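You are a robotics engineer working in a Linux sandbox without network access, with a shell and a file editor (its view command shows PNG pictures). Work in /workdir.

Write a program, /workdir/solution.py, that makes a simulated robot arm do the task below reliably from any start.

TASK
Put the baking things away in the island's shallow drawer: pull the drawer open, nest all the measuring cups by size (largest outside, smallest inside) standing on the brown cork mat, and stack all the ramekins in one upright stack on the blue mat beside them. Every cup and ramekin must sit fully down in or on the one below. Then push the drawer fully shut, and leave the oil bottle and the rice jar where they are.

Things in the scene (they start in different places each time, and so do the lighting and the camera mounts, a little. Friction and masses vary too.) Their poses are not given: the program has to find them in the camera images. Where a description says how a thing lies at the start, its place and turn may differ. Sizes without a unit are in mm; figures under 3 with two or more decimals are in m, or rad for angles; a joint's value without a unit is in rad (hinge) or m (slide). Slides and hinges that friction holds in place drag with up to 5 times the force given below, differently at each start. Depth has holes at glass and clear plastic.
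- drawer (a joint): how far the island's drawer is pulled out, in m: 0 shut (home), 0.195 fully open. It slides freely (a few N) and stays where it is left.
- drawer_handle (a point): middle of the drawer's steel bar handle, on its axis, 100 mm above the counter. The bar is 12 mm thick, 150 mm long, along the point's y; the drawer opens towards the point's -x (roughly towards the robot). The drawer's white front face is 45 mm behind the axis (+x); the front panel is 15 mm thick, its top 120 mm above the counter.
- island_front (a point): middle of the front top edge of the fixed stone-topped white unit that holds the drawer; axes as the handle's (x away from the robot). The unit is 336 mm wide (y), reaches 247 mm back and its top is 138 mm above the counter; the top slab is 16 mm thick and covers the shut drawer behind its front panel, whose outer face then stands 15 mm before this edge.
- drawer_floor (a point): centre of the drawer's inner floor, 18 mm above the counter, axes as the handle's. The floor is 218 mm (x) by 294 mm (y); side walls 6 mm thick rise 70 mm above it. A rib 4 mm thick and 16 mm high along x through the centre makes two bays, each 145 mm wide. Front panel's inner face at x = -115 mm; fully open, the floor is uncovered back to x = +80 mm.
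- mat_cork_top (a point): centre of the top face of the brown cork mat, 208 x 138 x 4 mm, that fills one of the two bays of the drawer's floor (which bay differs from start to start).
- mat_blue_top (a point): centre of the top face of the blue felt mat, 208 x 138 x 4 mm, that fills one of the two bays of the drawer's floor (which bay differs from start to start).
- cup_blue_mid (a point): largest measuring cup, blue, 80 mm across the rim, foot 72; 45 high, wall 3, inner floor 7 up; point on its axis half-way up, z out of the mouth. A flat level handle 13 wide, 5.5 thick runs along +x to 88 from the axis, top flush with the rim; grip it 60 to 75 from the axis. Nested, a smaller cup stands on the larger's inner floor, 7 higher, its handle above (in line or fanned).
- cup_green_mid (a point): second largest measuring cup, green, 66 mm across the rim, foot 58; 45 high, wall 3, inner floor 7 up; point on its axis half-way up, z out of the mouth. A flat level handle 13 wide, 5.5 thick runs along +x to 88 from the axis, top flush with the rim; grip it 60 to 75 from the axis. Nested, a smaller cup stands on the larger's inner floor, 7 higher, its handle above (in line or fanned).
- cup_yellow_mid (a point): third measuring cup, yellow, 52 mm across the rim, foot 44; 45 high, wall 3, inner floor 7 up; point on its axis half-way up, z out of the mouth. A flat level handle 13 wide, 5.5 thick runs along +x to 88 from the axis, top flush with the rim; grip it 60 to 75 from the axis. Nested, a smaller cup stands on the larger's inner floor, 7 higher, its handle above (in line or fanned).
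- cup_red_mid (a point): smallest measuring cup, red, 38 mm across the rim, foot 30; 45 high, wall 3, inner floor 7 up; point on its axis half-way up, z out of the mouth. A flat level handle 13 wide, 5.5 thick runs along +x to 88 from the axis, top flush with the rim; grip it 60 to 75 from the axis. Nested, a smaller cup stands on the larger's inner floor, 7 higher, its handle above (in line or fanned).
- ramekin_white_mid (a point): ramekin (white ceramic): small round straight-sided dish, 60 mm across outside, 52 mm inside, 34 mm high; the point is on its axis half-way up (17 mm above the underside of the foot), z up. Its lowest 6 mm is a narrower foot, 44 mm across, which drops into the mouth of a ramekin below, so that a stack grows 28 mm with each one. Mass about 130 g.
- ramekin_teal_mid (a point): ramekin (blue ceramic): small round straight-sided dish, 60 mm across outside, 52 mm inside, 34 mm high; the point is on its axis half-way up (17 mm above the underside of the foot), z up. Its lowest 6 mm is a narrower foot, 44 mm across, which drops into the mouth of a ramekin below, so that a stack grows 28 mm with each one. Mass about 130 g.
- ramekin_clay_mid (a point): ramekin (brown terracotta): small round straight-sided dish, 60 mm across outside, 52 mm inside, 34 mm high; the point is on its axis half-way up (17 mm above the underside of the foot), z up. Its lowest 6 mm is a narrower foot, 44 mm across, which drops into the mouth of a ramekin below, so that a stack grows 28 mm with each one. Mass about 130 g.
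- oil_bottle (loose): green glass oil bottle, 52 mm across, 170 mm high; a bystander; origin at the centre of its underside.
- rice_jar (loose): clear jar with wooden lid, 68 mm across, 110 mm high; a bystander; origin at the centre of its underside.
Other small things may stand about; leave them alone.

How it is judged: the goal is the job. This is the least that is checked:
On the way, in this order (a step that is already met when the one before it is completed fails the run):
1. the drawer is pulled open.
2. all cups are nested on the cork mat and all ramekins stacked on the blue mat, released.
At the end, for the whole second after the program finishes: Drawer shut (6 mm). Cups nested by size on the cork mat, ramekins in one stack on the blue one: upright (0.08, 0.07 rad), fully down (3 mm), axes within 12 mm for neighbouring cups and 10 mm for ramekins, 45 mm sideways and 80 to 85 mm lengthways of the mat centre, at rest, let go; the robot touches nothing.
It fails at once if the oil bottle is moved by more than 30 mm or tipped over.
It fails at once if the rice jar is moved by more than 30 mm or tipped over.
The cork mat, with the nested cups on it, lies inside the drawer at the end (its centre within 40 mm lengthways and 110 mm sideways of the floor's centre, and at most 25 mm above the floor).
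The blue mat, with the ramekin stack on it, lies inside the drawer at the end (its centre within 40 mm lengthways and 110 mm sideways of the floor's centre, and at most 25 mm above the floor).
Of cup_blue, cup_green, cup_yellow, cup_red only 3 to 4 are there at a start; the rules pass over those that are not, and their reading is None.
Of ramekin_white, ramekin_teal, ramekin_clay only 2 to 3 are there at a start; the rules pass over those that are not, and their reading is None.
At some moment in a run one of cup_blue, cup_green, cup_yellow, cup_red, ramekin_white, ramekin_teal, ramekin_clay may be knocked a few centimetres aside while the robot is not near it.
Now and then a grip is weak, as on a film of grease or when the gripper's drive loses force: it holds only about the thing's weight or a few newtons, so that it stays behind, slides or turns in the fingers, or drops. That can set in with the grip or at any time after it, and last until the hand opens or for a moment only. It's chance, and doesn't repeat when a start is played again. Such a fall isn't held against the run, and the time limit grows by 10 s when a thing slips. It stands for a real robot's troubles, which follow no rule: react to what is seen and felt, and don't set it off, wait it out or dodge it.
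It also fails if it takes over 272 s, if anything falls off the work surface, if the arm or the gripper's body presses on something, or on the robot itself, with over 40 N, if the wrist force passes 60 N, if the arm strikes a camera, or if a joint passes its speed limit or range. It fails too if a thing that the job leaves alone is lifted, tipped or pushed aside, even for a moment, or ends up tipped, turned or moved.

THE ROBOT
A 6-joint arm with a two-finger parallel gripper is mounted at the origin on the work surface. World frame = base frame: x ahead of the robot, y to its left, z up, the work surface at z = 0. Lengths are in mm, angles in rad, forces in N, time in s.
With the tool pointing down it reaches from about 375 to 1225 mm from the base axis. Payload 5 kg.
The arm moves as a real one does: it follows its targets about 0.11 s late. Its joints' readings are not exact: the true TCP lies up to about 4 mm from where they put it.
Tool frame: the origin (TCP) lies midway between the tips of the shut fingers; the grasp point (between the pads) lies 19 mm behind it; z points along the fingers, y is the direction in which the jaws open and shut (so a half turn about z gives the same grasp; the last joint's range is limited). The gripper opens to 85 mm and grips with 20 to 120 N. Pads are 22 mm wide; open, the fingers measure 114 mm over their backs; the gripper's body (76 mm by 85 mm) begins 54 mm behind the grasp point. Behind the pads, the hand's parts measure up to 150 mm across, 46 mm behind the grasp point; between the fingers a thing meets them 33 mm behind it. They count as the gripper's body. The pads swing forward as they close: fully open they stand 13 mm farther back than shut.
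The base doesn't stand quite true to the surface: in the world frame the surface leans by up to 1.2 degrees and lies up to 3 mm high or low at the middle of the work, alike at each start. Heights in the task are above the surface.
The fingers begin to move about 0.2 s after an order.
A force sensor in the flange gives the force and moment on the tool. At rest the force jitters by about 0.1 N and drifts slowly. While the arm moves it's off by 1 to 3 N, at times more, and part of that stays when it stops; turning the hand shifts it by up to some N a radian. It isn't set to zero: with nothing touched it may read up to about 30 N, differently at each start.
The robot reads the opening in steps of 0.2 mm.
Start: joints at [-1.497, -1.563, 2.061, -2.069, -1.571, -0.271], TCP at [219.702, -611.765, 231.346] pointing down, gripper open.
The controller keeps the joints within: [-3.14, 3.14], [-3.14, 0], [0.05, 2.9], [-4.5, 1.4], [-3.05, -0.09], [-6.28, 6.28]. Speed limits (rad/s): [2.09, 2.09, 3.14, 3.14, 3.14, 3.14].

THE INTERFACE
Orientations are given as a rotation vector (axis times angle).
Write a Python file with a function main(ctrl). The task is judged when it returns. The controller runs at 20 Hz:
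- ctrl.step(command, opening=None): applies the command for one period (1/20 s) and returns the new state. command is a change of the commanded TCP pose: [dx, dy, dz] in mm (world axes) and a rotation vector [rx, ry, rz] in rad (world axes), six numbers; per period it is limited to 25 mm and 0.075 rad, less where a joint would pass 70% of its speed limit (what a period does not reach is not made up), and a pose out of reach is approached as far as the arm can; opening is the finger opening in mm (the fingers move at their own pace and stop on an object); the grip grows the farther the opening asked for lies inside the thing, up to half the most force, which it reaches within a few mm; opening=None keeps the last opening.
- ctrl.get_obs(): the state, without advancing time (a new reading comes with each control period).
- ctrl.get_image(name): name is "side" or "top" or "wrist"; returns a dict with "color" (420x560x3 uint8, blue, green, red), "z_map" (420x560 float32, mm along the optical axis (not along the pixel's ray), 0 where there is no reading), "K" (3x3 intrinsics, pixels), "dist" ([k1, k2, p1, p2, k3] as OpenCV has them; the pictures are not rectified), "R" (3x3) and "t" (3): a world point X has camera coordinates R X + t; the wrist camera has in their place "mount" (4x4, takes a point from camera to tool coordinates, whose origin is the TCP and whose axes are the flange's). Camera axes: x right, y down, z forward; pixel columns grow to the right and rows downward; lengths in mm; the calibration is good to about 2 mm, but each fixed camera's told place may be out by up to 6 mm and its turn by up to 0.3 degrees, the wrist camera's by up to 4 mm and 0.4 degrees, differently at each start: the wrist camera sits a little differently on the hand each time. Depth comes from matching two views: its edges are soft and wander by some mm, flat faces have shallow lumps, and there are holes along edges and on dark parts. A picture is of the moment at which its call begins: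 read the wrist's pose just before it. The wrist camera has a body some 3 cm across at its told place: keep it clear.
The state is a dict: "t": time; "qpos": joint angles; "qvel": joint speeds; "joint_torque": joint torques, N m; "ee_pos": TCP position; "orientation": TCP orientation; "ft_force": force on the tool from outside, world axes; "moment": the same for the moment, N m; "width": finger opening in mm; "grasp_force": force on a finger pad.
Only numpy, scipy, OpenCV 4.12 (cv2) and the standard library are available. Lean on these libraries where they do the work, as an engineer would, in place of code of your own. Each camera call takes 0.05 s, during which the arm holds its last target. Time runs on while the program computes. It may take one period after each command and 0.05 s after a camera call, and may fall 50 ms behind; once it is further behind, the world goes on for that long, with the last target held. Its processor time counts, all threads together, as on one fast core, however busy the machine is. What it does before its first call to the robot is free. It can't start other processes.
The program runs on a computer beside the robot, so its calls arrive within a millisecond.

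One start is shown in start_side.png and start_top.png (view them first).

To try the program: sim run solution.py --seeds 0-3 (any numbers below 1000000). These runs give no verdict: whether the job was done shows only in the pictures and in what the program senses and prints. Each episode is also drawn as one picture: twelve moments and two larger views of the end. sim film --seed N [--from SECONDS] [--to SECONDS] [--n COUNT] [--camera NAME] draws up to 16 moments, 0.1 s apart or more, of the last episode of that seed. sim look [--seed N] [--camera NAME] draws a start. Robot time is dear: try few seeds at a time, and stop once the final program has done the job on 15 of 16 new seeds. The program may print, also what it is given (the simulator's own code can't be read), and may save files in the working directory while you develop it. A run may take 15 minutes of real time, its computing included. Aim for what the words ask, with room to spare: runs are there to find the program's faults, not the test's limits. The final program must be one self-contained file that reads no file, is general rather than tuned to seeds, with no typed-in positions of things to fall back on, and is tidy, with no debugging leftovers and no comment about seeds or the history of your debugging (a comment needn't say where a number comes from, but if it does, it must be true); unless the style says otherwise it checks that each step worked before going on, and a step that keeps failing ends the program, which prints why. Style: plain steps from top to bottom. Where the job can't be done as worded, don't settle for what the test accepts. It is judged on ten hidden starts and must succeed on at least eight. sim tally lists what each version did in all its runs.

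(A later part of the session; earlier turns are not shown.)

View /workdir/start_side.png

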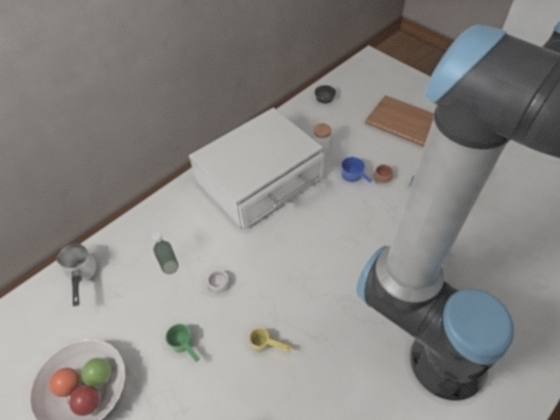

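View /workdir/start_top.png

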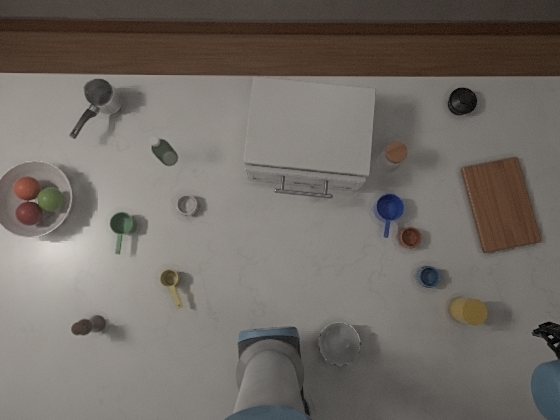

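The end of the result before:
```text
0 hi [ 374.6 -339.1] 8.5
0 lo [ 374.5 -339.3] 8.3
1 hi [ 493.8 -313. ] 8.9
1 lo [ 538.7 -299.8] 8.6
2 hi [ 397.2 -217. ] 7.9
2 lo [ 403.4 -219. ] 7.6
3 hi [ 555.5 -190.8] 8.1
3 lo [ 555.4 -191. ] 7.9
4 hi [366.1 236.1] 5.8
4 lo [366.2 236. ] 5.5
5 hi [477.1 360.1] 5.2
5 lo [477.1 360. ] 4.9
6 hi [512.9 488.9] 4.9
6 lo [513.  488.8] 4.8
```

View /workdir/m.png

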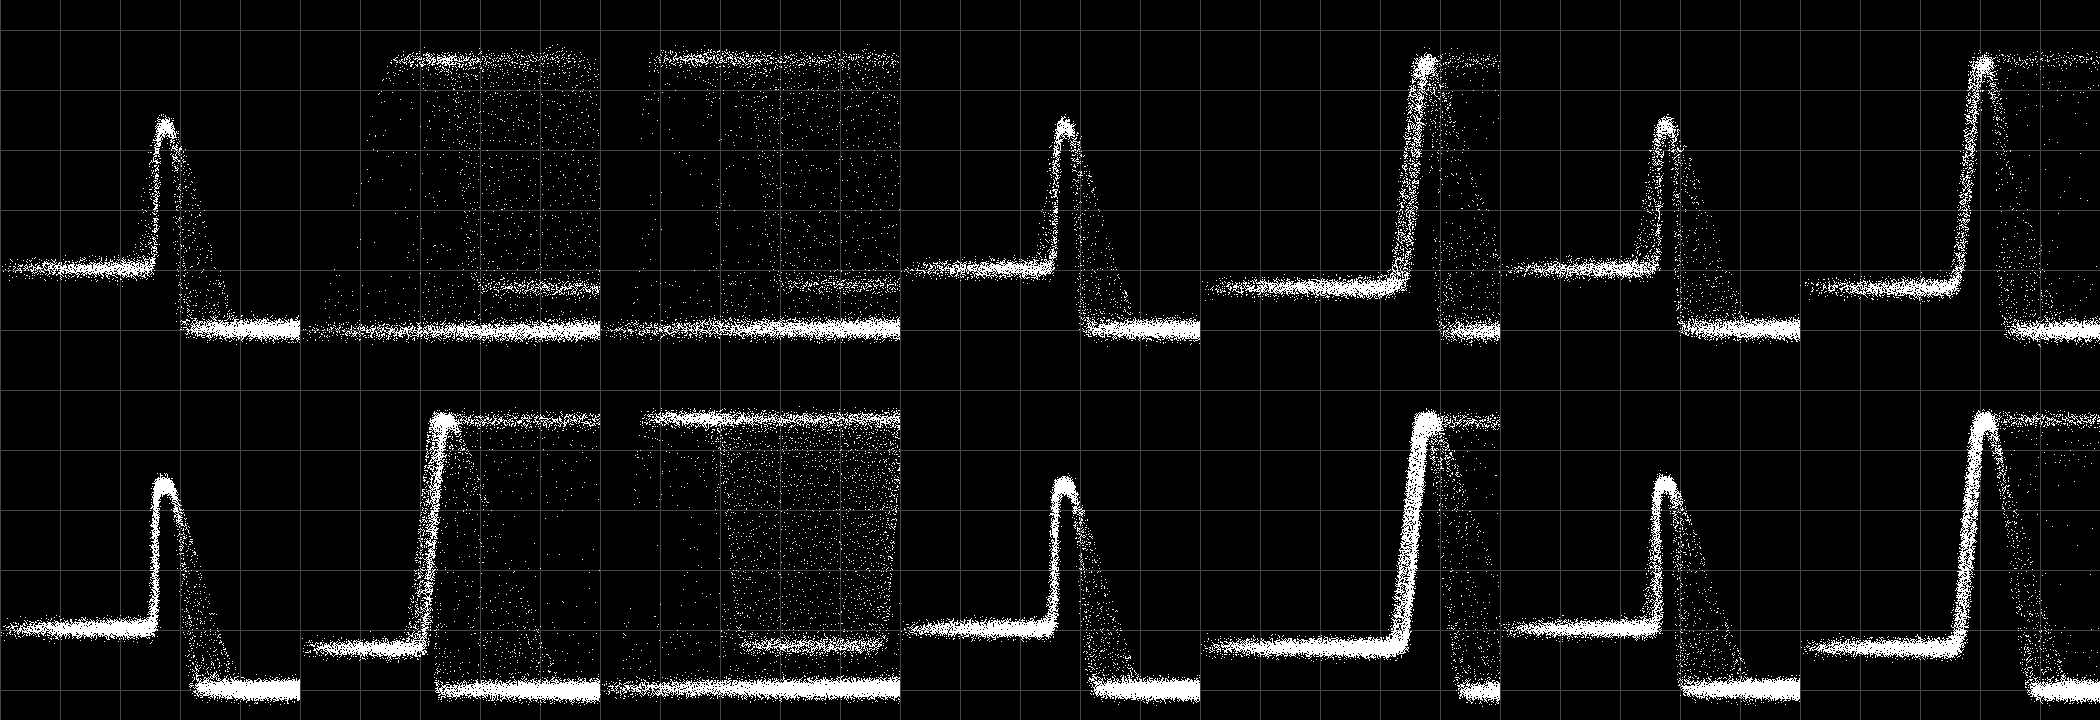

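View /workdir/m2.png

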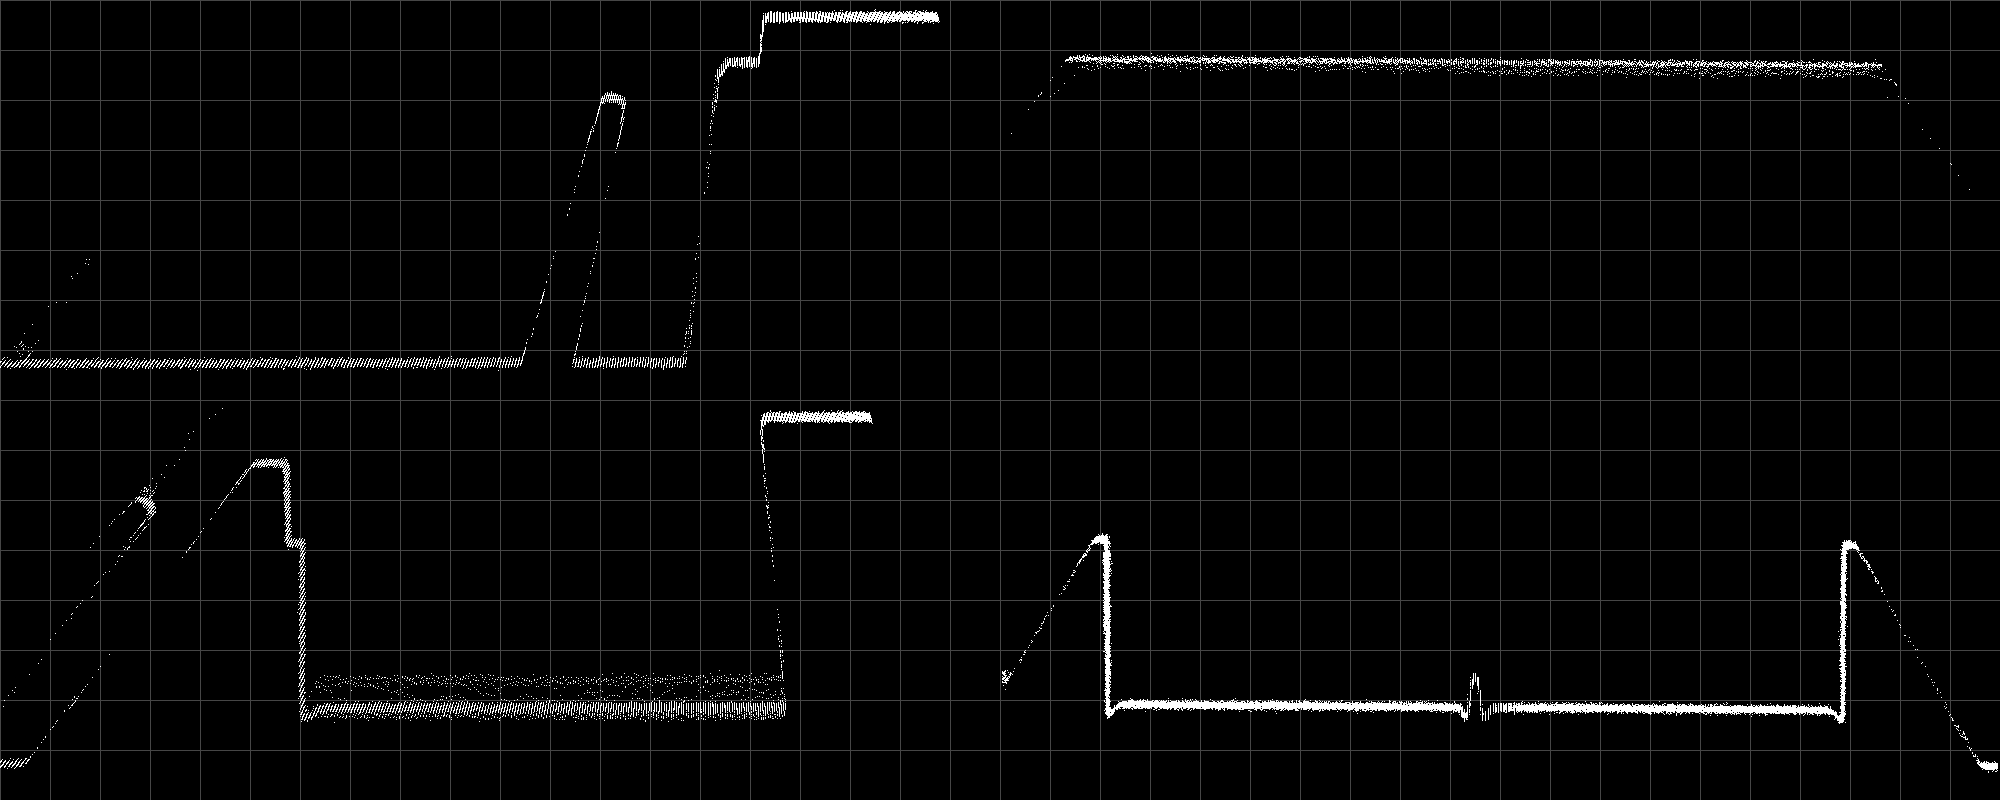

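```bash
cd /workdir; cat > solution.py <<'E'
"""Put the measuring cups and the ramekins away in the island's drawer.

Lengths are in mm, angles in rad, forces in N. All planning is done in the counter's
frame: the base frame, tipped so that the counter is its plane z = 0.
"""
from dataclasses import dataclass

import cv2
import numpy as np
from scipy import ndimage
from scipy.optimize import least_squares
from scipy.spatial import cKDTree
from scipy.spatial.transform import Rotation

cv2.setNumThreads(1)

RATE = 20                   # control periods per second
TRIES = 4                   # attempts at a step before the program gives up
TRAVEL_Z = 195              # the empty hand clears the oil bottle at this height
CARRY_Z = 152               # underside of a carried dish: clears the island
UP = np.array([0.0, 0.0, 1.0])
POINT_DOWN = Rotation.from_euler("x", np.pi)

# The drawer unit, measured from the middle of the island's front edge, drawer shut.
ISLAND_TOP, ISLAND_DEPTH, ISLAND_HALF = 138, 247, 168
PANEL_TOP, PANEL_X = 120, -7.5
BAR_Z, BAR_X = 100, -60
WALL_TOP, WALL_Y = 88, 150
MAT_TOP, MAT_X, MAT_Y = 22, 115, 74.5
FULL_OPEN = 195

HANDLE_END, HANDLE_GRIP = 88, 68
# Turn of each nested cup's handle towards the rib: the fingers must miss the one below.
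HANDLE_FAN = np.radians([-24, 12, 48, -24])


class Failure(Exception):
    """A step that could not be done."""


@dataclass(frozen=True)
class Kind:
    name: str
    is_cup: bool
    radius: float           # outside, at the rim
    hue: tuple              # OpenCV hue range, or None for white

    @property
    def height(self):
        return 45 if self.is_cup else 34

    @property
    def rise(self):
        """How much higher it stands than the one below it."""
        return 7 if self.is_cup else 28

    @property
    def rim(self):
        """Radius of the middle of the rim."""
        return self.radius - (1.5 if self.is_cup else 2)

    @property
    def profile(self):
        """Cross-section as (radius, height) corners, from the inner floor round to the underside."""
        r = self.radius
        if self.is_cup:
            return np.array([(0, 7), (r - 6.4, 7), (r - 3, 45), (r, 45), (r - 4, 0), (0, 0)], float)
        return np.array([(0, 10), (26, 10), (26, 34), (30, 34), (30, 6), (22, 6), (22, 0), (0, 0)], float)


CUPS = [Kind("blue cup", True, 40, (95, 130)), Kind("green cup", True, 33, (45, 90)),
        Kind("yellow cup", True, 26, (16, 40)), Kind("red cup", True, 19, (165, 10))]
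RAMEKINS = [Kind("white ramekin", False, 30, None), Kind("blue ramekin", False, 30, (92, 125)),
            Kind("clay ramekin", False, 30, (175, 18))]


# ---------------------------------------------------------------- geometry

@dataclass
class Pose:
    """A rigid frame. A dish's origin is the middle of its underside; a cup's handle is its x."""
    p: np.ndarray
    r: Rotation

    def __mul__(self, other):
        return Pose(self.apply(other.p), self.r * other.r)

    def apply(self, points):
        return np.asarray(points, float) @ self.r.as_matrix().T + self.p

    def local(self, points):
        return (np.asarray(points, float) - self.p) @ self.r.as_matrix()

    def inv(self):
        return Pose(self.local(np.zeros(3)), self.r.inv())

    def shifted(self, offset):
        return Pose(self.p + offset, self.r)

    def at_height(self, z):
        return Pose(np.r_[self.p[:2], z], self.r)

    @property
    def yaw(self):
        """Turn about the vertical that is left when the tilt is taken out."""
        _, _, z, w = self.r.as_quat()
        return wrap(2 * np.arctan2(z, w))

    @property
    def tilt(self):
        return np.arccos(np.clip(self.r.apply(UP)[2], -1, 1))


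def wrap(angle):
    return (angle + np.pi) % (2 * np.pi) - np.pi


def heading(angle):
    return np.array([np.cos(angle), np.sin(angle), 0.0])


def bearing(point):
    return np.arctan2(point[1], point[0])


def level(point, yaw=0.0):
    return Pose(np.array(point, float), Rotation.from_euler("z", yaw))


def box_distance(points, centre, half):
    return np.linalg.norm(np.maximum(np.abs(points - centre) - half, 0), axis=-1)


def surface_distance(kind, points):
    """Distance of points, given in a dish's own frame, from its surface."""
    q = np.stack([np.hypot(points[:, 0], points[:, 1]), points[:, 2]], 1)
    start, edge = kind.profile[:-1], np.diff(kind.profile, axis=0)
    offset = q[:, None] - start
    along = np.clip((offset * edge).sum(2) / (edge ** 2).sum(1), 0, 1)
    distance = np.linalg.norm(offset - along[..., None] * edge, axis=2).min(1)
    if kind.is_cup:
        centre = np.array([(kind.rim + HANDLE_END) / 2, 0, 42.25])
        half = np.array([(HANDLE_END - kind.rim) / 2, 6.5, 2.75])
        depth = np.maximum((half - np.abs(points - centre)).min(1), 0)
        distance = np.minimum(distance, box_distance(points, centre, half) + depth)
    return distance


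def outline(kind, pose):
    """Points along a dish's rim and handle."""
    points = [kind.radius * heading(a) + kind.height * UP for a in np.linspace(0, 2 * np.pi, 36)]
    if kind.is_cup:
        points += [(x, y, kind.height) for x in np.linspace(kind.radius, HANDLE_END, 12) for y in (-6, 6)]
    return pose.apply(points)


def thin(points, count):
    return points[::max(1, len(points) // count)]


# ---------------------------------------------------------------- seeing

class View:
    """One picture, with every pixel's place in the counter's frame."""

    rays = {}

    def __init__(self, name, image, camera, hand=None):
        self.camera, self.lens = camera, (image["K"], image["dist"])
        depth = image["z_map"]
        if name not in View.rays:
            rows, cols = np.indices(depth.shape, dtype=np.float32)
            flat = cv2.undistortPoints(np.dstack([cols, rows]).reshape(-1, 1, 2), *self.lens)
            View.rays[name] = np.dstack([flat.reshape(*depth.shape, 2), np.ones_like(depth)])
        self.valid = depth > 0
        filled = np.where(self.valid, depth, cv2.medianBlur(depth, 3))
        self.points = camera.apply(View.rays[name] * filled[..., None])
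        self.points[filled == 0] = np.nan
        # Pixels on a depth jump lie in mid-air between the two surfaces.
        jump = cv2.morphologyEx(filled, cv2.MORPH_GRADIENT, np.ones((3, 3)))
        self.solid = self.valid & (jump < 0.04 * filled)

        self.colour = image["color"].astype(np.float32)
        counter = self.colour[::4, ::4][np.abs(self.points[::4, ::4, 2]) < 12]
        self.white = np.median(counter, axis=0) if len(counter) > 300 else np.full(3, 140.0)
        self.hand = hand

    def on_plane(self, layer, xy, z):
        """Sample a picture layer where points on the level z would appear."""
        q = self.camera.local(np.dstack([xy, np.full(xy.shape[:2], z)]))
        flat = q[..., :2] / q[..., 2:]
        matrix, dist = self.lens
        flat *= 1 + dist[0] * (flat ** 2).sum(2, keepdims=True)
        pixels = (flat * np.diag(matrix)[:2] + matrix[:2, 2]).astype(np.float32)
        return cv2.remap(layer.astype(np.float32), pixels, None, cv2.INTER_NEAREST, borderValue=np.nan)

    def has_colour(self, kind, bgr):
        """Whether colours, balanced against the counter's, could be this kind's."""
        balanced = (np.reshape(bgr, (-1, 1, 3)) / self.white).astype(np.float32)
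        hue, saturation, value = cv2.cvtColor(balanced, cv2.COLOR_BGR2HSV)[:, 0].T
        if kind.hue is None:
            return (saturation < 0.13) & (value > 0.45)
        low, high = kind.hue
        return ((hue / 2 - low) % 180 <= (high - low) % 180) & (saturation > 0.15) & (value > 0.12)

    def ground(self, near):
        """Height at which this picture shows the counter around a point."""
        points = self.points[::3, ::3][self.solid[::3, ::3]]
        points = points[np.abs(points[:, 2]) < 14]
        if len(points) < 100:
            return 0.0
        nearest = np.argsort(np.linalg.norm(points[:, :2] - near[:2], axis=1))[:3000]
        return float(np.median(points[nearest, 2]))


def ring_candidates(view, kind, near, reach, base, count=4):
    """Places near a point where a hollow rim of this kind's size and colour stands on the level base."""
    cell = 2.5
    steps = np.arange(-reach - 50, reach + 50, cell)
    xy = np.dstack(np.meshgrid(near[0] + steps, near[1] + steps, indexing="ij"))
    top = base + kind.height
    share = (view.on_plane(view.points[..., 2], xy, top) - base) / kind.height
    seen = share < 1.3
    share = np.clip(np.nan_to_num(share), 0, 1)
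    radius = np.hypot(*np.mgrid[-21:22, -21:22]) * cell

    def mean_over(layer, low, high):
        kernel = ((radius >= low) & (radius <= high)).astype(np.float32)
        return cv2.filter2D(layer, -1, kernel / kernel.sum())

    inside, outside = mean_over(share, 0, kind.rim - 9), mean_over(share, kind.rim + 8, kind.rim + 13)
    score = mean_over(share * seen, kind.rim - 2, kind.rim + 2) - np.maximum(inside, 0.7 * outside)
    peaks = np.argwhere((score == ndimage.maximum_filter(score, 11)) & (score > 0.2))
    found = []
    for peak in sorted(map(tuple, peaks), key=lambda at: -score[at])[:20]:
        centre = xy[peak]
        angles = np.linspace(-np.pi, np.pi, 120, endpoint=False)
        spokes = np.stack([np.cos(angles), np.sin(angles)], 1)[:, None]
        wall = view.on_plane(view.colour, centre + spokes * (kind.rim - np.arange(4.0))[:, None], top)
        if not view.has_colour(kind, np.nanmedian(wall.reshape(-1, 3), axis=0))[0]:
            continue
        beyond = np.linspace(kind.radius + 5, HANDLE_END - 4, 16)[:, None]
        miss = np.abs(view.on_plane(view.points[..., 2], centre + spokes * beyond, top) - top)
        miss = ndimage.uniform_filter1d(np.fmin(miss, 12).mean(1), 3, mode="wrap")
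        found.append((score[peak], level([*centre, base], angles[np.argmin(miss)])))
        if len(found) == count:
            break
    return found


def fit_dish(kind, points, guess):
    """Refine a dish's pose on depth points. Returns it with the share of the rim that is seen."""
    middle = Pose(UP * kind.height / 2, Rotation.identity())
    pose = guess
    for gate, scale in ((9, 2.0), (4, 0.8)):
        local = pose.local(points)
        local = thin(local[np.linalg.norm(local - middle.p, axis=1) < (100 if kind.is_cup else 48)], 5000)
        local = thin(local[surface_distance(kind, local) < gate], 500)
        if len(local) < 60:
            return pose, 0.0

        def change(x):
            return middle * Pose(x[:3], Rotation.from_rotvec(x[3:] / 40)) * middle.inv()

        def residual(x):
            return np.r_[surface_distance(kind, change(x).local(local)), 0.05 * x]

        pose = pose * change(least_squares(residual, np.zeros(6), loss="cauchy", f_scale=scale,
                                           xtol=1e-2, ftol=1e-3, max_nfev=20).x)
    local = pose.local(points)
    on_rim = np.hypot(np.hypot(local[:, 0], local[:, 1]) - kind.rim, local[:, 2] - kind.height) < 2.5
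    sectors = np.histogram(np.arctan2(local[on_rim, 1], local[on_rim, 0]), 24, (-np.pi, np.pi))[0]
    return pose, float(np.mean(sectors > 0))


def find_standing(view, kind, near, reach, base):
    """Pose of a dish that stands about upright on the level base, or None."""
    for _, guess in ring_candidates(view, kind, near, reach, base):
        close = np.linalg.norm(view.points[..., :2] - guess.p[:2], axis=2) < 100
        points = view.points[view.solid & close & (view.points[..., 2] > base + 4)]
        pose, rim_seen = fit_dish(kind, points, guess)
        if rim_seen > 0.65:
            return pose
    return None


def find_in_hand(view, kind, expected):
    """Pose of the held dish in the hand's frame, or None. It may have swung between the pads."""
    points = view.hand.local(view.points[::2, ::2][view.solid[::2, ::2]])
    colours = view.colour[::2, ::2][view.solid[::2, ::2]]
    points = points[view.has_colour(kind, colours) & (np.linalg.norm(points, axis=1) < 115)
                    & (points[:, 2] < 55)]
    if len(points) < 150:
        return None
    pivot = level([0, 0, 8 if kind.is_cup else 20])
    sample = thin(points, 400)
    guesses = [(pivot * Pose(np.zeros(3), Rotation.from_euler("y", swing)) * pivot.inv() * expected).shifted(-sag * UP)
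               for swing in np.radians(np.arange(-100, 101, 10)) for sag in (0, 8)]
    guesses.sort(key=lambda g: np.minimum(surface_distance(kind, g.local(sample)), 8).mean())
    for guess in guesses[:3]:
        pose, _ = fit_dish(kind, points, guess)
        if np.mean(surface_distance(kind, pose.local(sample)) < 2) > 0.7:
            return pose
    return None


# ---------------------------------------------------------------- the robot

class Robot:
    """Moves the hand. Its frame has z up when the fingers point down, and the camera on its +x side."""

    def __init__(self, ctrl):
        self.ctrl = ctrl
        self.state = ctrl.get_obs()
        self.counter = level([0, 0, 0])
        self.level_to_counter()
        self.target = self.hand

    def level_to_counter(self):
        points = self.look("top").points[::4, ::4].reshape(-1, 3)
        points = points[np.abs(points[:, 2]) < 30]
        design = np.c_[points[:, :2], np.ones(len(points))]
        a, b, c = least_squares(lambda x: design @ x - points[:, 2], np.zeros(3), lambda x: design,
                                loss="cauchy", f_scale=2.0, x_scale="jac").x
        self.counter = Pose(c * UP, Rotation.align_vectors([[-a, -b, 1]], [UP])[0])

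    @property
    def hand(self):
        turn = Rotation.from_rotvec(self.state["orientation"]) * POINT_DOWN
        return self.counter.inv() * Pose(np.array(self.state["ee_pos"]), turn)

    @property
    def force(self):
        return self.counter.r.inv().apply(self.state["ft_force"])

    @property
    def width(self):
        return self.state["width"]

    def look(self, name="wrist"):
        self.state = self.ctrl.get_obs()
        image = self.ctrl.get_image(name)
        if name == "wrist":
            mount = Pose(image["mount"][:3, 3], Rotation.from_matrix(image["mount"][:3, :3]))
            return View(name, image, self.hand * Pose(np.zeros(3), POINT_DOWN) * mount, self.hand)
        camera = Pose(image["t"], Rotation.from_matrix(image["R"])).inv()
        return View(name, image, self.counter.inv() * camera)

    def step(self, pose, opening=None):
        change = np.r_[self.counter.r.apply(pose.p - self.target.p),
                       self.counter.r.apply((pose.r * self.target.r.inv()).as_rotvec())]
        self.state = self.ctrl.step(change, opening)
        self.target = pose

    def wait(self, seconds, opening=None):
        for _ in range(round(seconds * RATE)):
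            self.step(self.target, opening)

    def set_fingers(self, opening):
        self.wait(0.4, opening)
        for _ in range(RATE):
            before = self.width
            self.wait(0.1)
            if abs(self.width - before) < 0.3:
                break

    def move(self, goal, speed=400, opening=None, settle=True):
        """Smooth free move. It curves round the base, and turns the hand without winding up the wrist."""
        def coordinates(pose):
            lean = (Rotation.from_euler("z", -pose.yaw) * pose.r).as_rotvec()
            around = bearing(pose.p)
            return np.r_[np.hypot(*pose.p[:2]), around, pose.p[2], around + wrap(pose.yaw - around), lean]

        for _ in range(TRIES):
            start, end = coordinates(self.target), coordinates(goal)
            change = end - start
            length = np.linalg.norm(change[:3] * [1, max(start[0], end[0]), 1])
            turn = abs(change[3]) + np.linalg.norm(change[4:])
            periods = int(RATE * max(np.pi / 2 * length / speed, np.pi / 2 * turn / 1.4,
                                     np.sqrt(length / 400))) + 1
            for share in 0.5 - 0.5 * np.cos(np.linspace(0, np.pi, periods + 1)[1:]):
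                c = start + share * change
                self.step(Pose(c[0] * heading(c[1]) + c[2] * UP,
                               Rotation.from_euler("z", c[3]) * Rotation.from_rotvec(c[4:])), opening)
            if not settle:
                return
            self.wait(0.3)
            if np.linalg.norm(self.hand.p - goal.p) < 1.5 and (self.hand.r * goal.r.inv()).magnitude() < 0.01:
                return
            self.target = self.hand
        raise Failure("the arm does not reach its target")

    def rise(self, z, opening=None):
        if self.target.p[2] < z:
            self.move(self.target.at_height(z), opening=opening, settle=False)

    def travel(self, goal, opening=None):
        self.rise(TRAVEL_Z)
        self.move(goal, opening=opening)

    def feel(self, goal, speed, limit, rest=None):
        """Straight move that stops when it meets more than limit newtons. True if it got there."""
        rest = self.force if rest is None else rest
        start = self.target
        length = np.linalg.norm(goal - start.p)
        direction = (goal - start.p) / max(length, 1e-6)
        done = pace = 0.0
        tail = 3
        while tail:
            pace = min(pace + 400 / RATE, speed, np.sqrt(2 * 300 * (length - done)) + 2)
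            done = min(length, done + pace / RATE)
            tail -= done == length
            self.step(start.shifted(done * direction))
            if (rest - self.force) @ direction > limit:
                reached = (self.hand.p - start.p) @ direction
                self.step(start.shifted(max(min(reached, done), done - 20) * direction))
                self.wait(0.15)
                return False
        return True


# ---------------------------------------------------------------- what is where

class Scene:
    """The drawer unit, the dishes and everything else on the counter, first seen from above."""

    def __init__(self, view):
        self.opening = 0.0
        self.cork_side = None
        self.island = self.find_island(view)
        self.dishes = {}
        for kind in CUPS + RAMEKINS:
            pose = self.find_from_above(view, kind)
            if pose is not None:
                self.dishes[kind] = pose

        points = view.points[view.valid]
        self.bare = cKDTree(thin(points[np.abs(points[:, 2]) < 10, :2], 30000))
        raised = ndimage.binary_opening(view.valid & (view.points[..., 2] > 12), np.ones((2, 2)))
        points = view.points[raised & (view.points[..., 2] < 190)]
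        keep = box_distance(self.island.local(points)[:, :2], [90, 0], [175, ISLAND_HALF]) > 15
        for kind, pose in self.dishes.items():
            keep &= surface_distance(kind, pose.local(points)) > 18
        points = points[keep]
        # Only the cap of the glass bottle gives depth: its body is added round what is that tall.
        caps = thin(points[points[:, 2] > 150], 30)
        bodies = [caps + 20 * heading(a) - 25 * UP for a in np.linspace(0, 2 * np.pi, 12)]
        self.clutter = np.vstack([points, *bodies])

    @staticmethod
    def find_island(view):
        labels, count = ndimage.label(view.valid & (np.abs(view.points[..., 2] - ISLAND_TOP) < 8))
        if count:
            top = view.points[labels == 1 + np.argmax(np.bincount(labels.ravel())[1:])]
            centre, size, angle = cv2.minAreaRect(top[:, :2].astype(np.float32))
            if abs(min(size) - ISLAND_DEPTH) < 30 and abs(max(size) - 2 * ISLAND_HALF) < 30:
                yaw = np.radians((angle + 45) % 90 - 45)
                return level(np.r_[centre, 0] - ISLAND_DEPTH / 2 * heading(yaw), yaw)
        raise Failure("the island is not to be seen")

    def find_from_above(self, view, kind):
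        found = ring_candidates(view, kind, self.island.apply([-100, 0, 0]), 720, 0.0, count=1)
        return found[0][1] if found and found[0][0] > 0.28 else None

    def measure_island(self, view):
        """Refine the island's pose on its front edge and the bar of the shut drawer."""
        points = self.island.local(view.points[view.solid])
        top = points[(np.abs(points[:, 2] - ISLAND_TOP) < 11) & (points[:, 0] > 15) & (np.abs(points[:, 1]) < 130)]
        if len(top) < 1000:
            raise Failure("the wrist camera does not see the island")
        lift = np.median(top[:, 2]) - ISLAND_TOP
        top = points[(np.abs(points[:, 2] - lift - ISLAND_TOP) < 4) & (points[:, 0] > -30)]
        across = np.arange(-130, 131, 10)
        front = [np.percentile(top[np.abs(top[:, 1] - y) < 5, 0], 0.5) for y in across]
        slope, x = np.polyfit(across, front, 1)
        bar = points[(np.abs(points[:, 2] - lift - BAR_Z - 4) < 5) & (np.abs(points[:, 0] - x - BAR_X) < 15)
                     & (np.abs(points[:, 1]) < 110)]
        y = np.percentile(bar[:, 1], [1, 99]).mean() if len(bar) > 100 else 0.0
        self.island = self.island * level([x + slope * y - 1, y, lift], -np.arctan(slope))

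    def measure_opening(self, view):
        """How far the drawer is out, from the top of its front panel."""
        points = self.island.local(view.points[view.solid])
        x = points[(np.abs(points[:, 2] - PANEL_TOP) < 3) & (np.abs(points[:, 1]) < 50)
                   & (points[:, 0] < 2) & (points[:, 0] > -FULL_OPEN - 30), 0]
        if len(x) < 100:
            raise Failure("the wrist camera does not see the drawer's front")
        x = x[np.abs(x - np.median(x)) < 14]
        self.opening = PANEL_X - np.percentile(x, [5, 95]).mean()

    def measure_mats(self, view):
        """The cork mat is the redder of the two."""
        points, colours = self.island.local(view.points[view.solid]), view.colour[view.solid]
        redness = []
        for side in (1, -1):
            mat = box_distance(points, [-self.opening / 2, side * MAT_Y, MAT_TOP], [60, 50, 5]) == 0
            if mat.sum() < 200:
                raise Failure("the mats are not to be seen")
            blue, _, red = np.median(colours[mat], axis=0)
            redness.append((red - blue) / (red + blue))
        self.cork_side = 1 if redness[0] > redness[1] else -1

    def unit_edges(self, opening):
        """Points along the upper edges of the island and of the drawer at a given opening."""
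        lines = [((0, -ISLAND_HALF, ISLAND_TOP), (0, ISLAND_HALF, ISLAND_TOP)),
                 ((BAR_X - 6 - opening, -78, BAR_Z + 6), (BAR_X - 6 - opening, 78, BAR_Z + 6))]
        lines += [((x - opening, -165, PANEL_TOP), (x - opening, 165, PANEL_TOP)) for x in (-15, 0)]
        for side in (1, -1):
            lines += [((0, side * ISLAND_HALF, ISLAND_TOP), (ISLAND_DEPTH, side * ISLAND_HALF, ISLAND_TOP))]
            lines += [((-opening, side * y, WALL_TOP), (0, side * y, WALL_TOP)) for y in (WALL_Y - 3, WALL_Y + 3)]
        return self.island.apply(np.vstack([np.linspace(a, b, 70) for a, b in lines]))

    def gap_to_drawer_path(self, points):
        """Level distance of points from the island and the ground that the drawer passes over."""
        front = BAR_X - 6 - FULL_OPEN
        q = self.island.local(points)[..., :2]
        return np.minimum(box_distance(q, [(ISLAND_DEPTH - 15 - FULL_OPEN) / 2, 0],
                                       [(ISLAND_DEPTH + 15 + FULL_OPEN) / 2, ISLAND_HALF]),
                          box_distance(q, [front / 2, 0], [-front / 2, 78]))

    def others(self, kind):
        return np.vstack([self.clutter] + [outline(k, p) for k, p in self.dishes.items() if k != kind])

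    def free_spot(self, kind, near):
        """The nearest place on the counter with room for a dish and for the hand to take it again."""
        steps = np.arange(-700, 701, 15.0)
        spots = np.array([(near[0] + x, near[1] + y, 0) for x in steps for y in steps])
        distance = np.hypot(spots[:, 0], spots[:, 1])
        spots = spots[(distance > 440) & (distance < 850) & (spots[:, 0] > 200)]
        others = self.others(kind)
        low, tall = cKDTree(others[:, :2]), cKDTree(others[others[:, 2] > 65, :2])
        yaw = self.island.yaw + np.pi
        room = np.full(len(spots), np.inf)
        for offset in ([0, HANDLE_GRIP] if kind.is_cup else [0]):
            at = spots + offset * heading(yaw)
            size = 20 if offset else kind.radius
            room = np.minimum.reduce([room, low.query(at[:, :2])[0] - size - 25, tall.query(at[:, :2])[0] - 85,
                                      self.gap_to_drawer_path(at) - 75,
                                      np.where(self.bare.query(at[:, :2])[0] < 45, np.inf, -np.inf)])
        cost = np.linalg.norm(spots[:, :2] - near[:2], axis=1) - 8 * np.minimum(room, 12)
        if room.max() < 0:
            raise Failure(f"there is no free place for the {kind.name}")
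        return level(spots[np.argmin(np.where(room >= 0, cost, np.inf))], yaw)


# ---------------------------------------------------------------- choosing a grip

@dataclass
class Grip:
    hand: Pose
    opening: float          # on the way in
    width: float            # of what is gripped


def clearance(grip, obstacles):
    """Level gap between obstacle points and the open hand as it comes straight down."""
    points = grip.hand.local(obstacles)
    points = np.c_[points[:, 0], np.abs(points[:, 1]), points[:, 2]]
    half = grip.opening / 2
    tips = 13 * (min(grip.opening, 2 * grip.width) / 85) ** 2.3
    parts = [((0, half + 7.5), (12, 7.5), min(tips, 6)),        # fingers
             ((0, 0), (15, half + 33), 42 + tips),              # their links
             ((0, 0), (20, max(half + 33, 64)), 62),            # knuckles
             ((0, 0), (39, 43), 72),                            # body
             ((60, 0), (30, 25), 122)]                          # camera
    gaps = [box_distance(points[points[:, 2] > bottom - 2, :2], centre, size) for centre, size, bottom in parts]
    return np.concatenate(gaps + [[50.0]]).min()


def usual_grips(kind, pose):
    """A cup is taken by its handle, with the camera over the bowl; a ramekin round its wall."""
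    if kind.is_cup:
        return [Grip(level(pose.apply([along, 0, kind.height]) - 11 * UP, pose.yaw + np.pi), opening, 13)
                for along, opening in ((HANDLE_GRIP, 36), (HANDLE_GRIP, 27), (62, 27), (75, 27))]
    centre = pose.apply([0, 0, 20]) - 12 * UP
    return [Grip(level(centre, bearing(centre) + turn), opening, 60)
            for opening in (82, 72) for turn in np.radians(np.arange(-120, 121, 10))]


def best_grip(grips, obstacles, yaw=None):
    """The grip with room enough that turns the hand least from yaw, and its clearance."""
    obstacles = obstacles[np.linalg.norm(obstacles[:, :2] - grips[0].hand.p[:2], axis=1) < 180]
    gaps = np.array([clearance(grip, obstacles) for grip in grips])
    merit = np.minimum(gaps, 12) + [0.2 * grip.opening for grip in grips] - 100 * (gaps < 2)
    if yaw is not None:
        merit -= [abs(wrap(grip.hand.yaw - yaw)) for grip in grips]
    best = int(np.argmax(merit))
    return grips[best], gaps[best]


def obstacles_round(scene, view, kind, pose):
    points = view.points[cv2.erode(view.solid.astype(np.uint8), np.ones((2, 2))) > 0]
    points = points[(np.linalg.norm(points[:, :2] - pose.p[:2], axis=1) < 190)
                    & (points[:, 2] > view.ground(pose.p) + 6) & (points[:, 2] < view.hand.p[2] - 15)]
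    points = thin(points, 6000)
    points = points[surface_distance(kind, pose.local(points)) > 5]
    return np.vstack([points, scene.unit_edges(scene.opening), scene.clutter[scene.clutter[:, 2] > 65]])


# ---------------------------------------------------------------- handling a dish

def look_down_on(robot, point, yaw=None):
    yaw = bearing(point) if yaw is None else yaw
    robot.travel(level(np.r_[point[:2], TRAVEL_Z] - 25 * heading(yaw), yaw), opening=85)
    return robot.look()


def locate(robot, scene, kind):
    """Look for a dish where it was last known to be. Returns its pose and the picture."""
    last = scene.dishes[kind]
    view = look_down_on(robot, last.p)
    pose = find_standing(view, kind, last.p, 130, view.ground(last.p))
    if pose is None:
        raise Failure(f"the {kind.name} is not to be found")
    scene.dishes[kind] = pose
    return pose, view


def take(robot, kind, pose, grip):
    """Grip a dish and lift it to carrying height. Returns its pose in the hand, or None."""
    robot.move(grip.hand.at_height(TRAVEL_Z), opening=grip.opening)
    rest = robot.force
    if not (robot.feel(grip.hand.p + 45 * UP, 250, 12, rest) and robot.feel(grip.hand.p, 70, 8, rest)):
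        print(f"the hand met something on its way down to the {kind.name}")
        return None
    robot.set_fingers(0)
    expected = robot.hand.inv() * pose
    if abs(robot.width - grip.width) < 6:
        robot.move(robot.target.shifted(25 * UP))
        held = find_in_hand(robot.look(), kind, expected)
        if held is not None and (held.r * expected.r.inv()).magnitude() < 0.15 and abs(held.p[2] - expected.p[2]) < 6:
            robot.rise(CARRY_Z - held.p[2])
            return held
        robot.feel(grip.hand.p, 30, 5)
    print(f"the grip on the {kind.name} did not hold")
    robot.set_fingers(grip.opening)
    return None


def set_down(robot, kind, held, goal):
    """Lower the held dish onto its place and let go. False, still holding it, if it is stopped short."""
    hand = goal * held.inv()
    robot.move(hand.at_height(max(hand.p[2] + 50, robot.target.p[2])))
    rest = robot.force
    entry = 45 if kind.is_cup else 14
    if robot.feel(hand.p + entry * UP, 200, 10, rest) and robot.feel(hand.p + 4 * UP, 45, 6, rest):
        robot.feel(hand.p - 1.0 * UP, 10, 2.5)
    if robot.hand.p[2] - hand.p[2] > 3:
        print(f"the {kind.name} met something {robot.hand.p[2] - hand.p[2]:.0f} mm above its place")
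        return False
    robot.set_fingers(robot.width + 15)
    return True


def carry(robot, scene, kind, held, goal, below=None):
    """Bring the held dish to goal, or onto the dish below that stands there. True once it is let go there."""
    for _ in range(TRIES):
        # It waits beside its place, so that one picture shows both the place and how it lies in the hand.
        hand = level(goal.p, goal.yaw) * level(held.p, held.yaw).inv()
        aside = np.zeros(3)
        if below is not None:
            side = np.sign(scene.island.local(goal.p)[1])
            aside = -side * scene.island.r.apply([0, 105 if kind.is_cup else 50, 0])
        robot.rise(CARRY_Z - held.p[2])
        robot.move(hand.shifted(aside).at_height(robot.target.p[2]))
        view = robot.look()
        held = find_in_hand(view, kind, held) if robot.width > 5 else None
        if held is None:
            print(f"the {kind.name} fell from the hand")
            return False
        if below is not None:
            under = find_standing(view, below, goal.p, 50, scene.dishes[below].p[2])
            if under is None:
                raise Failure(f"the {below.name} is no longer in its place")
            scene.dishes[below] = under
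            goal = level(under.p + kind.rise * UP, goal.yaw)
        if set_down(robot, kind, held, goal):
            scene.dishes[kind] = goal
            return True
    raise Failure(f"the {kind.name} does not go down into its place")


def facing(kind, held, point, yaw):
    """Where a held dish should go. yaw is a cup's handle's; for a ramekin it is the hand's."""
    return level(point, yaw if kind.is_cup else yaw + held.yaw)


def move_aside(robot, scene, kind):
    for _ in range(TRIES):
        pose, view = locate(robot, scene, kind)
        grip, gap = best_grip(usual_grips(kind, pose), obstacles_round(scene, view, kind, pose), bearing(pose.p))
        if gap < 2:
            raise Failure(f"there is no room to grip the {kind.name}")
        spot = scene.free_spot(kind, pose.p)
        held = take(robot, kind, pose, grip)
        if held is not None:
            goal = facing(kind, held, spot.p + pose.p[2] * UP, spot.yaw if kind.is_cup else grip.hand.yaw)
            if carry(robot, scene, kind, held, goal):
                return
    raise Failure(f"the {kind.name} could not be moved aside")


def put_away(robot, scene, kind, stack):
    """Put a dish on its mat, or on top of the stack there, and see that it sits fully down."""
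    side = scene.cork_side if kind.is_cup else -scene.cork_side
    below = stack[-1] if stack else None
    if kind.is_cup:
        along, yaw = 5, scene.island.yaw + np.pi + side * HANDLE_FAN[len(stack)]
    else:
        along, yaw = -18, scene.island.yaw + side * np.pi / 2
    for _ in range(TRIES):
        if below is None:
            place = scene.island.apply([MAT_X - scene.opening + along, side * MAT_Y, MAT_TOP])
        else:
            place = scene.dishes[below].p + kind.rise * UP
        pose, view = locate(robot, scene, kind)
        grip, gap = best_grip(usual_grips(kind, pose), obstacles_round(scene, view, kind, pose), bearing(pose.p))
        if gap < 2:
            raise Failure(f"there is no room to grip the {kind.name}")
        held = take(robot, kind, pose, grip)
        if held is None or not carry(robot, scene, kind, held, facing(kind, held, place, yaw), below):
            continue
        place = scene.dishes[kind].p
        pose = find_standing(look_down_on(robot, place, robot.target.yaw), kind, place, 40, place[2])
        if pose is not None:
            scene.dishes[kind] = pose
            print(kind.name, "off", (pose.p - place).round(1), "tilt", round(pose.tilt, 3), robot.state["t"])
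            if pose.tilt < 0.05 and abs(pose.p[2] - place[2]) < 2.5 and np.linalg.norm(pose.p[:2] - place[:2]) < 7:
                stack.append(kind)
                return
        print(f"the {kind.name} does not sit right")
    raise Failure(f"the {kind.name} could not be put away")


# ---------------------------------------------------------------- the drawer

def look_at_drawer(robot, scene):
    robot.travel(scene.island * level([BAR_X - 0.3 * scene.opening, 0, 225]), opening=85)
    return robot.look()


def slide_drawer(robot, scene, opening):
    """Take the bar between the fingers and slide the drawer to an opening.

    The fingers stay a little apart, so that the bar can shift along them and the drawer cannot bind.
    """
    def bar(at):
        return scene.island.apply([BAR_X - at, 0, BAR_Z - 14])

    slack = 3.0
    hand = level(bar(scene.opening), scene.island.yaw + np.pi / 2)
    robot.travel(hand.at_height(TRAVEL_Z), opening=38)
    rest = robot.force
    if robot.feel(hand.p + 45 * UP, 200, 12, rest) and robot.feel(hand.p, 60, 10, rest):
        robot.set_fingers(12 + 2 * slack)
        way = np.sign(opening - scene.opening)
        if abs(opening - scene.opening) > 12:
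            robot.feel(bar(opening - 7 * way), 90, 35, rest)
        if opening == 0:
            robot.feel(bar(-slack - 8), 8, 7)
        else:
            robot.feel(bar(opening + slack * way), 8, 7)
        robot.move(robot.target.shifted(way * slack * heading(scene.island.yaw)), settle=False)
        robot.set_fingers(34)
    robot.rise(TRAVEL_Z)


def open_drawer(robot, scene):
    for _ in range(TRIES):
        slide_drawer(robot, scene, FULL_OPEN - 2)
        scene.opening = FULL_OPEN
        view = look_at_drawer(robot, scene)
        scene.measure_opening(view)
        print("open", scene.opening)
        if scene.opening > FULL_OPEN - 10:
            scene.measure_mats(view)
            return
    raise Failure(f"the drawer opens only {scene.opening:.0f} mm")


def shut_drawer(robot, scene):
    for _ in range(TRIES):
        slide_drawer(robot, scene, 0)
        scene.opening = 0
        scene.measure_opening(look_at_drawer(robot, scene))
        print("shut", scene.opening)
        if scene.opening < 2.5:
            return
    raise Failure(f"the drawer stays {scene.opening:.0f} mm open")


def in_the_way(scene, kind):
    """Whether the opening drawer would hit a dish, or leave no room to grip it."""
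    pose = scene.dishes[kind]
    return (scene.gap_to_drawer_path(outline(kind, pose)).min() < 10
            or best_grip(usual_grips(kind, pose)[:25 if not kind.is_cup else 1], scene.unit_edges(FULL_OPEN))[1] < 10)


# ---------------------------------------------------------------- the job

def do_job(ctrl):
    # 1. See from above what is there.
    robot = Robot(ctrl)
    scene = Scene(robot.look("top"))
    cups = [kind for kind in CUPS if kind in scene.dishes]
    ramekins = [kind for kind in RAMEKINS if kind in scene.dishes]
    print("found:", ", ".join(kind.name for kind in scene.dishes))
    if len(cups) < 3 or len(ramekins) < 2:
        raise Failure("some cups or ramekins are not to be seen")

    # 2. Clear the drawer's way.
    for kind in ramekins + cups:
        if in_the_way(scene, kind):
            print(f"moving the {kind.name} out of the drawer's way")
            move_aside(robot, scene, kind)

    # 3. Pull the drawer open.
    scene.measure_island(look_at_drawer(robot, scene))
    open_drawer(robot, scene)

    # 4. Nest the cups, largest first, and stack the ramekins.
    nest, stack = [], []
    for kind in cups:
        put_away(robot, scene, kind, nest)
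    for kind in ramekins:
        put_away(robot, scene, kind, stack)

    # 5. Push the drawer shut.
    scene.measure_opening(look_at_drawer(robot, scene))
    shut_drawer(robot, scene)


def main(ctrl):
    try:
        do_job(ctrl)
        print("done: everything is put away and the drawer is shut")
    except Failure as reason:
        print("gave up:", reason)
E
cat > t7.py <<'E'
import solution as S, pickle, glob, time, numpy as np
from solution import *
class C:
    def __init__(s,D): s.D=D
    def get_obs(s): return s.D['o']
    def get_image(s,n): return s.D[n]
for f in sorted(glob.glob('d/p_*')):
    View.rays.clear(); t=time.process_time()
    r=Robot(C(pickle.load(open(f,'rb')))); v=r.look('top'); sc=Scene(v); t=time.process_time()-t
    print(f,round(t,2))
    for k in CUPS+RAMEKINS:
        c=ring_candidates(v,k,sc.island.apply([-100,0,0]),720,0.)
        print('   ',k.name,[(round(float(s),2),*map(int,p.p[:2]),int(np.degrees(p.yaw))) for s,p in c], k in sc.dishes and in_the_way(sc,k) and sc.free_spot(k,sc.dishes[k].p).p.round())
E
OMP_NUM_THREADS=1 python3 t7.py
```

```text
d/p_11998.pkl 2.38
    blue cup [(0.34, 425, 387, 167)] False
    green cup [(0.4, 555, -240, -171)] [ 501. -340.    0.]
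    yellow cup [(0.45, 553, -480, -180), (0.26, 510, -462, -48)] False
    red cup [(0.42, 515, 484, 173), (0.28, 485, 474, 155)] False
    white ramekin [(0.36, 600, -377, -180), (0.26, 365, 379, 45), (0.24, 513, -507, 2), (0.24, 373, 422, 2)] False
    blue ramekin [(0.33, 428, 399, 176), (0.25, 420, 379, 158)] False
    clay ramekin [(0.43, 578, 277, -180), (0.3, 225, 334, -60), (0.21, 485, 472, 45)] False
d/p_12555.pkl 1.74
    blue cup [(0.37, 510, 326, -147), (0.2, 478, 264, 90)] False
    green cup [(0.48, 480, -280, -177)] False
    yellow cup [(0.51, 523, -380, 176), (0.27, 480, -398, 140), (0.25, 485, -358, -159)] False
    red cup [(0.43, 558, 449, 167), (0.24, 528, 439, 146)] False
    white ramekin [(0.34, 615, -283, -180), (0.27, 450, 316, 41), (0.24, 525, 479, -18), (0.22, 428, -305, -6)] False
    blue ramekin [(0.31, 523, 334, -147), (0.3, 475, 279, 83), (0.3, 455, -515, -180)] False
    clay ramekin [(0.24, 230, 339, -75)] False
d/p_13947.pkl 1.85
    blue cup [(0.45, 574, 399, 153)] False
    green cup [(0.47, 426, 406, -159)] False
    yellow cup [(0.37, 426, -275, 167)] [ 462. -346.    0.]
    red cup [(0.34, 639, -363, -159), (0.27, 606, -363, -144)] False
    white ramekin [(0.26, 534, 446, -9), (0.25, 604, -360, -141), (0.25, 516, 409, 29), (0.24, 371, 411, 29)] False
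    blue ramekin [(0.4, 346, -415, 68), (0.38, 579, 414, 164), (0.28, 569, 389, 137), (0.26, 1299, -350, -99)] False
    clay ramekin [(0.35, 524, -278, -171), (0.28, 231, 336, -36)] [ 499. -348.    0.]
d/p_18192.pkl 1.69
    blue cup [(0.47, 519, -376, -174), (0.26, 454, -349, -51)] False
    green cup [(0.44, 354, 323, -156), (0.28, 316, 275, 72)] False
    yellow cup [(0.35, 674, 298, 144)] False
    red cup [(0.35, 661, -341, -129), (0.28, 634, -354, -111), (0.24, 659, -369, -147)] False
    white ramekin [(0.39, 419, -321, -72), (0.26, 314, 285, 72), (0.24, 661, -384, -162), (0.24, 606, -379, 23)] False
    blue ramekin [(0.33, 526, -389, -180), (0.22, 456, -361, -48)] False
    clay ramekin [(0.32, 564, -229, 59)] False
d/p_20592.pkl 1.89
    blue cup [(0.44, 361, 242, 153)] False
    green cup [(0.37, 506, 494, -147)] False
    yellow cup [(0.43, 533, -287, -141)] False
    red cup [(0.48, 433, -205, 164), (0.25, 398, -210, 144)] [ 439. -410.    0.]
    white ramekin [(0.42, 468, 367, -180), (0.26, 476, 452, 86), (0.25, 451, 487, 38), (0.25, 513, -335, 38)] False
    blue ramekin [(0.45, 548, -180, 59), (0.34, 371, 254, 164)] False
    clay ramekin [(0.38, 368, -327, -180)] False
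d/p_22487.pkl 1.63
    blue cup [(0.53, 518, 502, -129), (0.23, 505, 432, 113)] False
    green cup [(0.43, 550, 230, 149), (0.23, 518, 280, -30)] False
    yellow cup [] False
    red cup [(0.48, 563, -307, -174), (0.3, 535, -297, -153)] False
    white ramekin [(0.48, 383, -467, -174), (0.27, 518, 277, -24), (0.26, 530, -292, -48), (0.26, 533, -334, 14)] False
    blue ramekin [(0.37, 483, 350, -93), (0.33, 530, 515, -132), (0.3, 510, 517, -120), (0.27, 498, 445, 104)] False
    clay ramekin [(0.26, 238, 342, -105)] False
d/p_25613.pkl 1.69
    blue cup [(0.49, 653, 383, -156), (0.23, 610, 323, 83)] False
    green cup [(0.46, 500, -421, 155)] False
    yellow cup [] False
    red cup [(0.4, 655, -326, -150), (0.26, 638, -351, -171)] False
    white ramekin [(0.28, 468, -384, -81), (0.27, 595, -339, -6), (0.27, 590, 380, 36), (0.25, 638, -366, 173)] False
    blue ramekin [(0.39, 543, -339, -18), (0.33, 668, 388, -159), (0.28, 613, 340, 81), (0.26, 643, 378, -156)] False
    clay ramekin [(0.36, 523, 170, -180), (0.33, 230, 338, -60)] [513. 296.   0.]
d/p_25647.pkl 1.8
    blue cup [(0.38, 370, 209, -180)] False
    green cup [(0.48, 353, -395, -174)] False
    yellow cup [(0.47, 545, 476, 149), (0.24, 500, 481, 126), (0.24, 518, 514, -177), (0.23, 500, 524, -57)] False
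    red cup [(0.45, 598, -365, 162), (0.3, 575, -345, -180)] False
    white ramekin [(0.38, 490, -430, 65), (0.29, 573, -338, -171), (0.26, 313, 234, 11), (0.24, 303, -425, -3)] False
    blue ramekin [(0.35, 505, 204, -180), (0.32, 370, 221, -174)] False
    clay ramekin [(0.37, 460, -200, -9), (0.24, 233, 344, -60)] [ 436. -301.    0.]
d/p_39969.pkl 1.79
    blue cup [(0.49, 602, 292, 162), (0.23, 557, 345, -18), (0.21, 532, 277, 38)] False
    green cup [(0.44, 634, -409, 173), (0.23, 587, -379, -144)] False
    yellow cup [(0.42, 354, -294, -180), (0.23, 314, -277, -153), (0.22, 319, -317, 146)] False
    red cup [(0.38, 362, 415, -132), (0.34, 352, 387, -150), (0.3, 314, 382, 27)] False
    white ramekin [(0.4, 552, 392, -108), (0.24, 354, 380, 92), (0.2, 579, -429, 41)] False
    blue ramekin [(0.35, 609, 307, 173), (0.31, 557, 335, -6), (0.3, 539, 292, 32)] False
    clay ramekin [(0.39, 494, -317, 45)] False
d/p_41569.pkl 1.83
    blue cup [(0.4, 517, 438, -177), (0.23, 457, 400, 59)] False
    green cup [(0.32, 444, -164, -174)] False
    yellow cup [(0.48, 512, 308, -168), (0.24, 457, 275, 45)] False
    red cup [(0.41, 644, -414, -144), (0.29, 629, -441, -171), (0.27, 619, -416, -132)] False
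    white ramekin [(0.43, 459, -359, -180), (0.25, 634, -454, -177), (0.24, 464, 320, 14), (0.24, 474, 280, 63)] False
    blue ramekin [(0.42, 584, -276, -180), (0.3, 519, 453, -171), (0.27, 519, 428, 171), (0.25, 462, 418, 56)] False
    clay ramekin [(0.37, 602, 350, -165), (0.36, 234, 345, -63)] False
d/p_4439.pkl 1.91
    blue cup [(0.47, 504, -285, -162)] False
    green cup [(0.46, 359, 282, 171)] False
    yellow cup [(0.5, 549, -470, 167), (0.26, 512, -442, -162), (0.22, 509, -482, 135)] False
    red cup [(0.44, 537, 532, 167), (0.29, 507, 527, 155), (0.25, 512, 554, -168)] False
    white ramekin [(0.36, 414, -437, -18), (0.29, 442, -285, -36), (0.28, 457, -327, 2), (0.28, 312, 314, -3)] False
    blue ramekin [(0.34, 509, -300, -171), (0.34, 472, 249, -180)] False
    clay ramekin [(0.4, 624, -340, -180), (0.21, 499, 524, 38)] False
d/p_54489.pkl 1.8
    blue cup [] False
    green cup [(0.42, 604, 306, 164)] False
    yellow cup [(0.38, 439, -221, -177), (0.22, 402, -241, 155)] [ 445. -291.    0.]
    red cup [(0.39, 542, -481, -177), (0.27, 512, -471, -165), (0.24, 512, -498, 158)] False
    white ramekin [(0.37, 567, -381, -180), (0.24, 547, 303, 29), (0.23, 567, 341, -6), (0.23, 509, -466, -48)] False
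    blue ramekin [(0.45, 417, -498, 9)] False
    clay ramekin [(0.36, 539, 203, -114), (0.24, 229, 333, -30)] False
d/p_63992.pkl 1.75
    blue cup [(0.43, 605, 448, 164), (0.24, 538, 428, 45), (0.22, 550, 495, -12)] False
    green cup [(0.43, 363, 253, 164), (0.24, 305, 240, 122)] False
    yellow cup [(0.48, 515, -399, -150)] False
    red cup [(0.44, 563, -456, -147), (0.28, 550, -484, -168), (0.24, 535, -461, -135)] False
    white ramekin [(0.39, 475, 220, 162), (0.29, 555, 488, -3), (0.24, 325, 290, -9), (0.2, 555, -496, -174)] [481. 301.   0.]
    blue ramekin [(0.35, 618, 455, 171), (0.35, 623, -301, -180), (0.23, 543, 445, -27)] False
    clay ramekin [(0.3, 415, -356, -66)] False
d/p_80910.pkl 1.67
    blue cup [(0.47, 545, -467, 162), (0.23, 497, -412, -81)] False
    green cup [(0.34, 482, -250, 153)] False
    yellow cup [(0.47, 630, 319, -162), (0.27, 600, 289, 167), (0.24, 552, 617, -21)] False
    red cup [] False
    white ramekin [(0.42, 510, 297, 5), (0.26, 450, -212, -63), (0.21, 585, 329, 18)] False
    blue ramekin [(0.43, 490, -382, -84), (0.32, 497, -435, -72), (0.31, 542, -485, 149), (0.22, 542, -457, 171)] False
    clay ramekin [(0.3, 597, -285, 164), (0.28, 230, 334, -63), (0.26, 602, 289, 59)] False
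```

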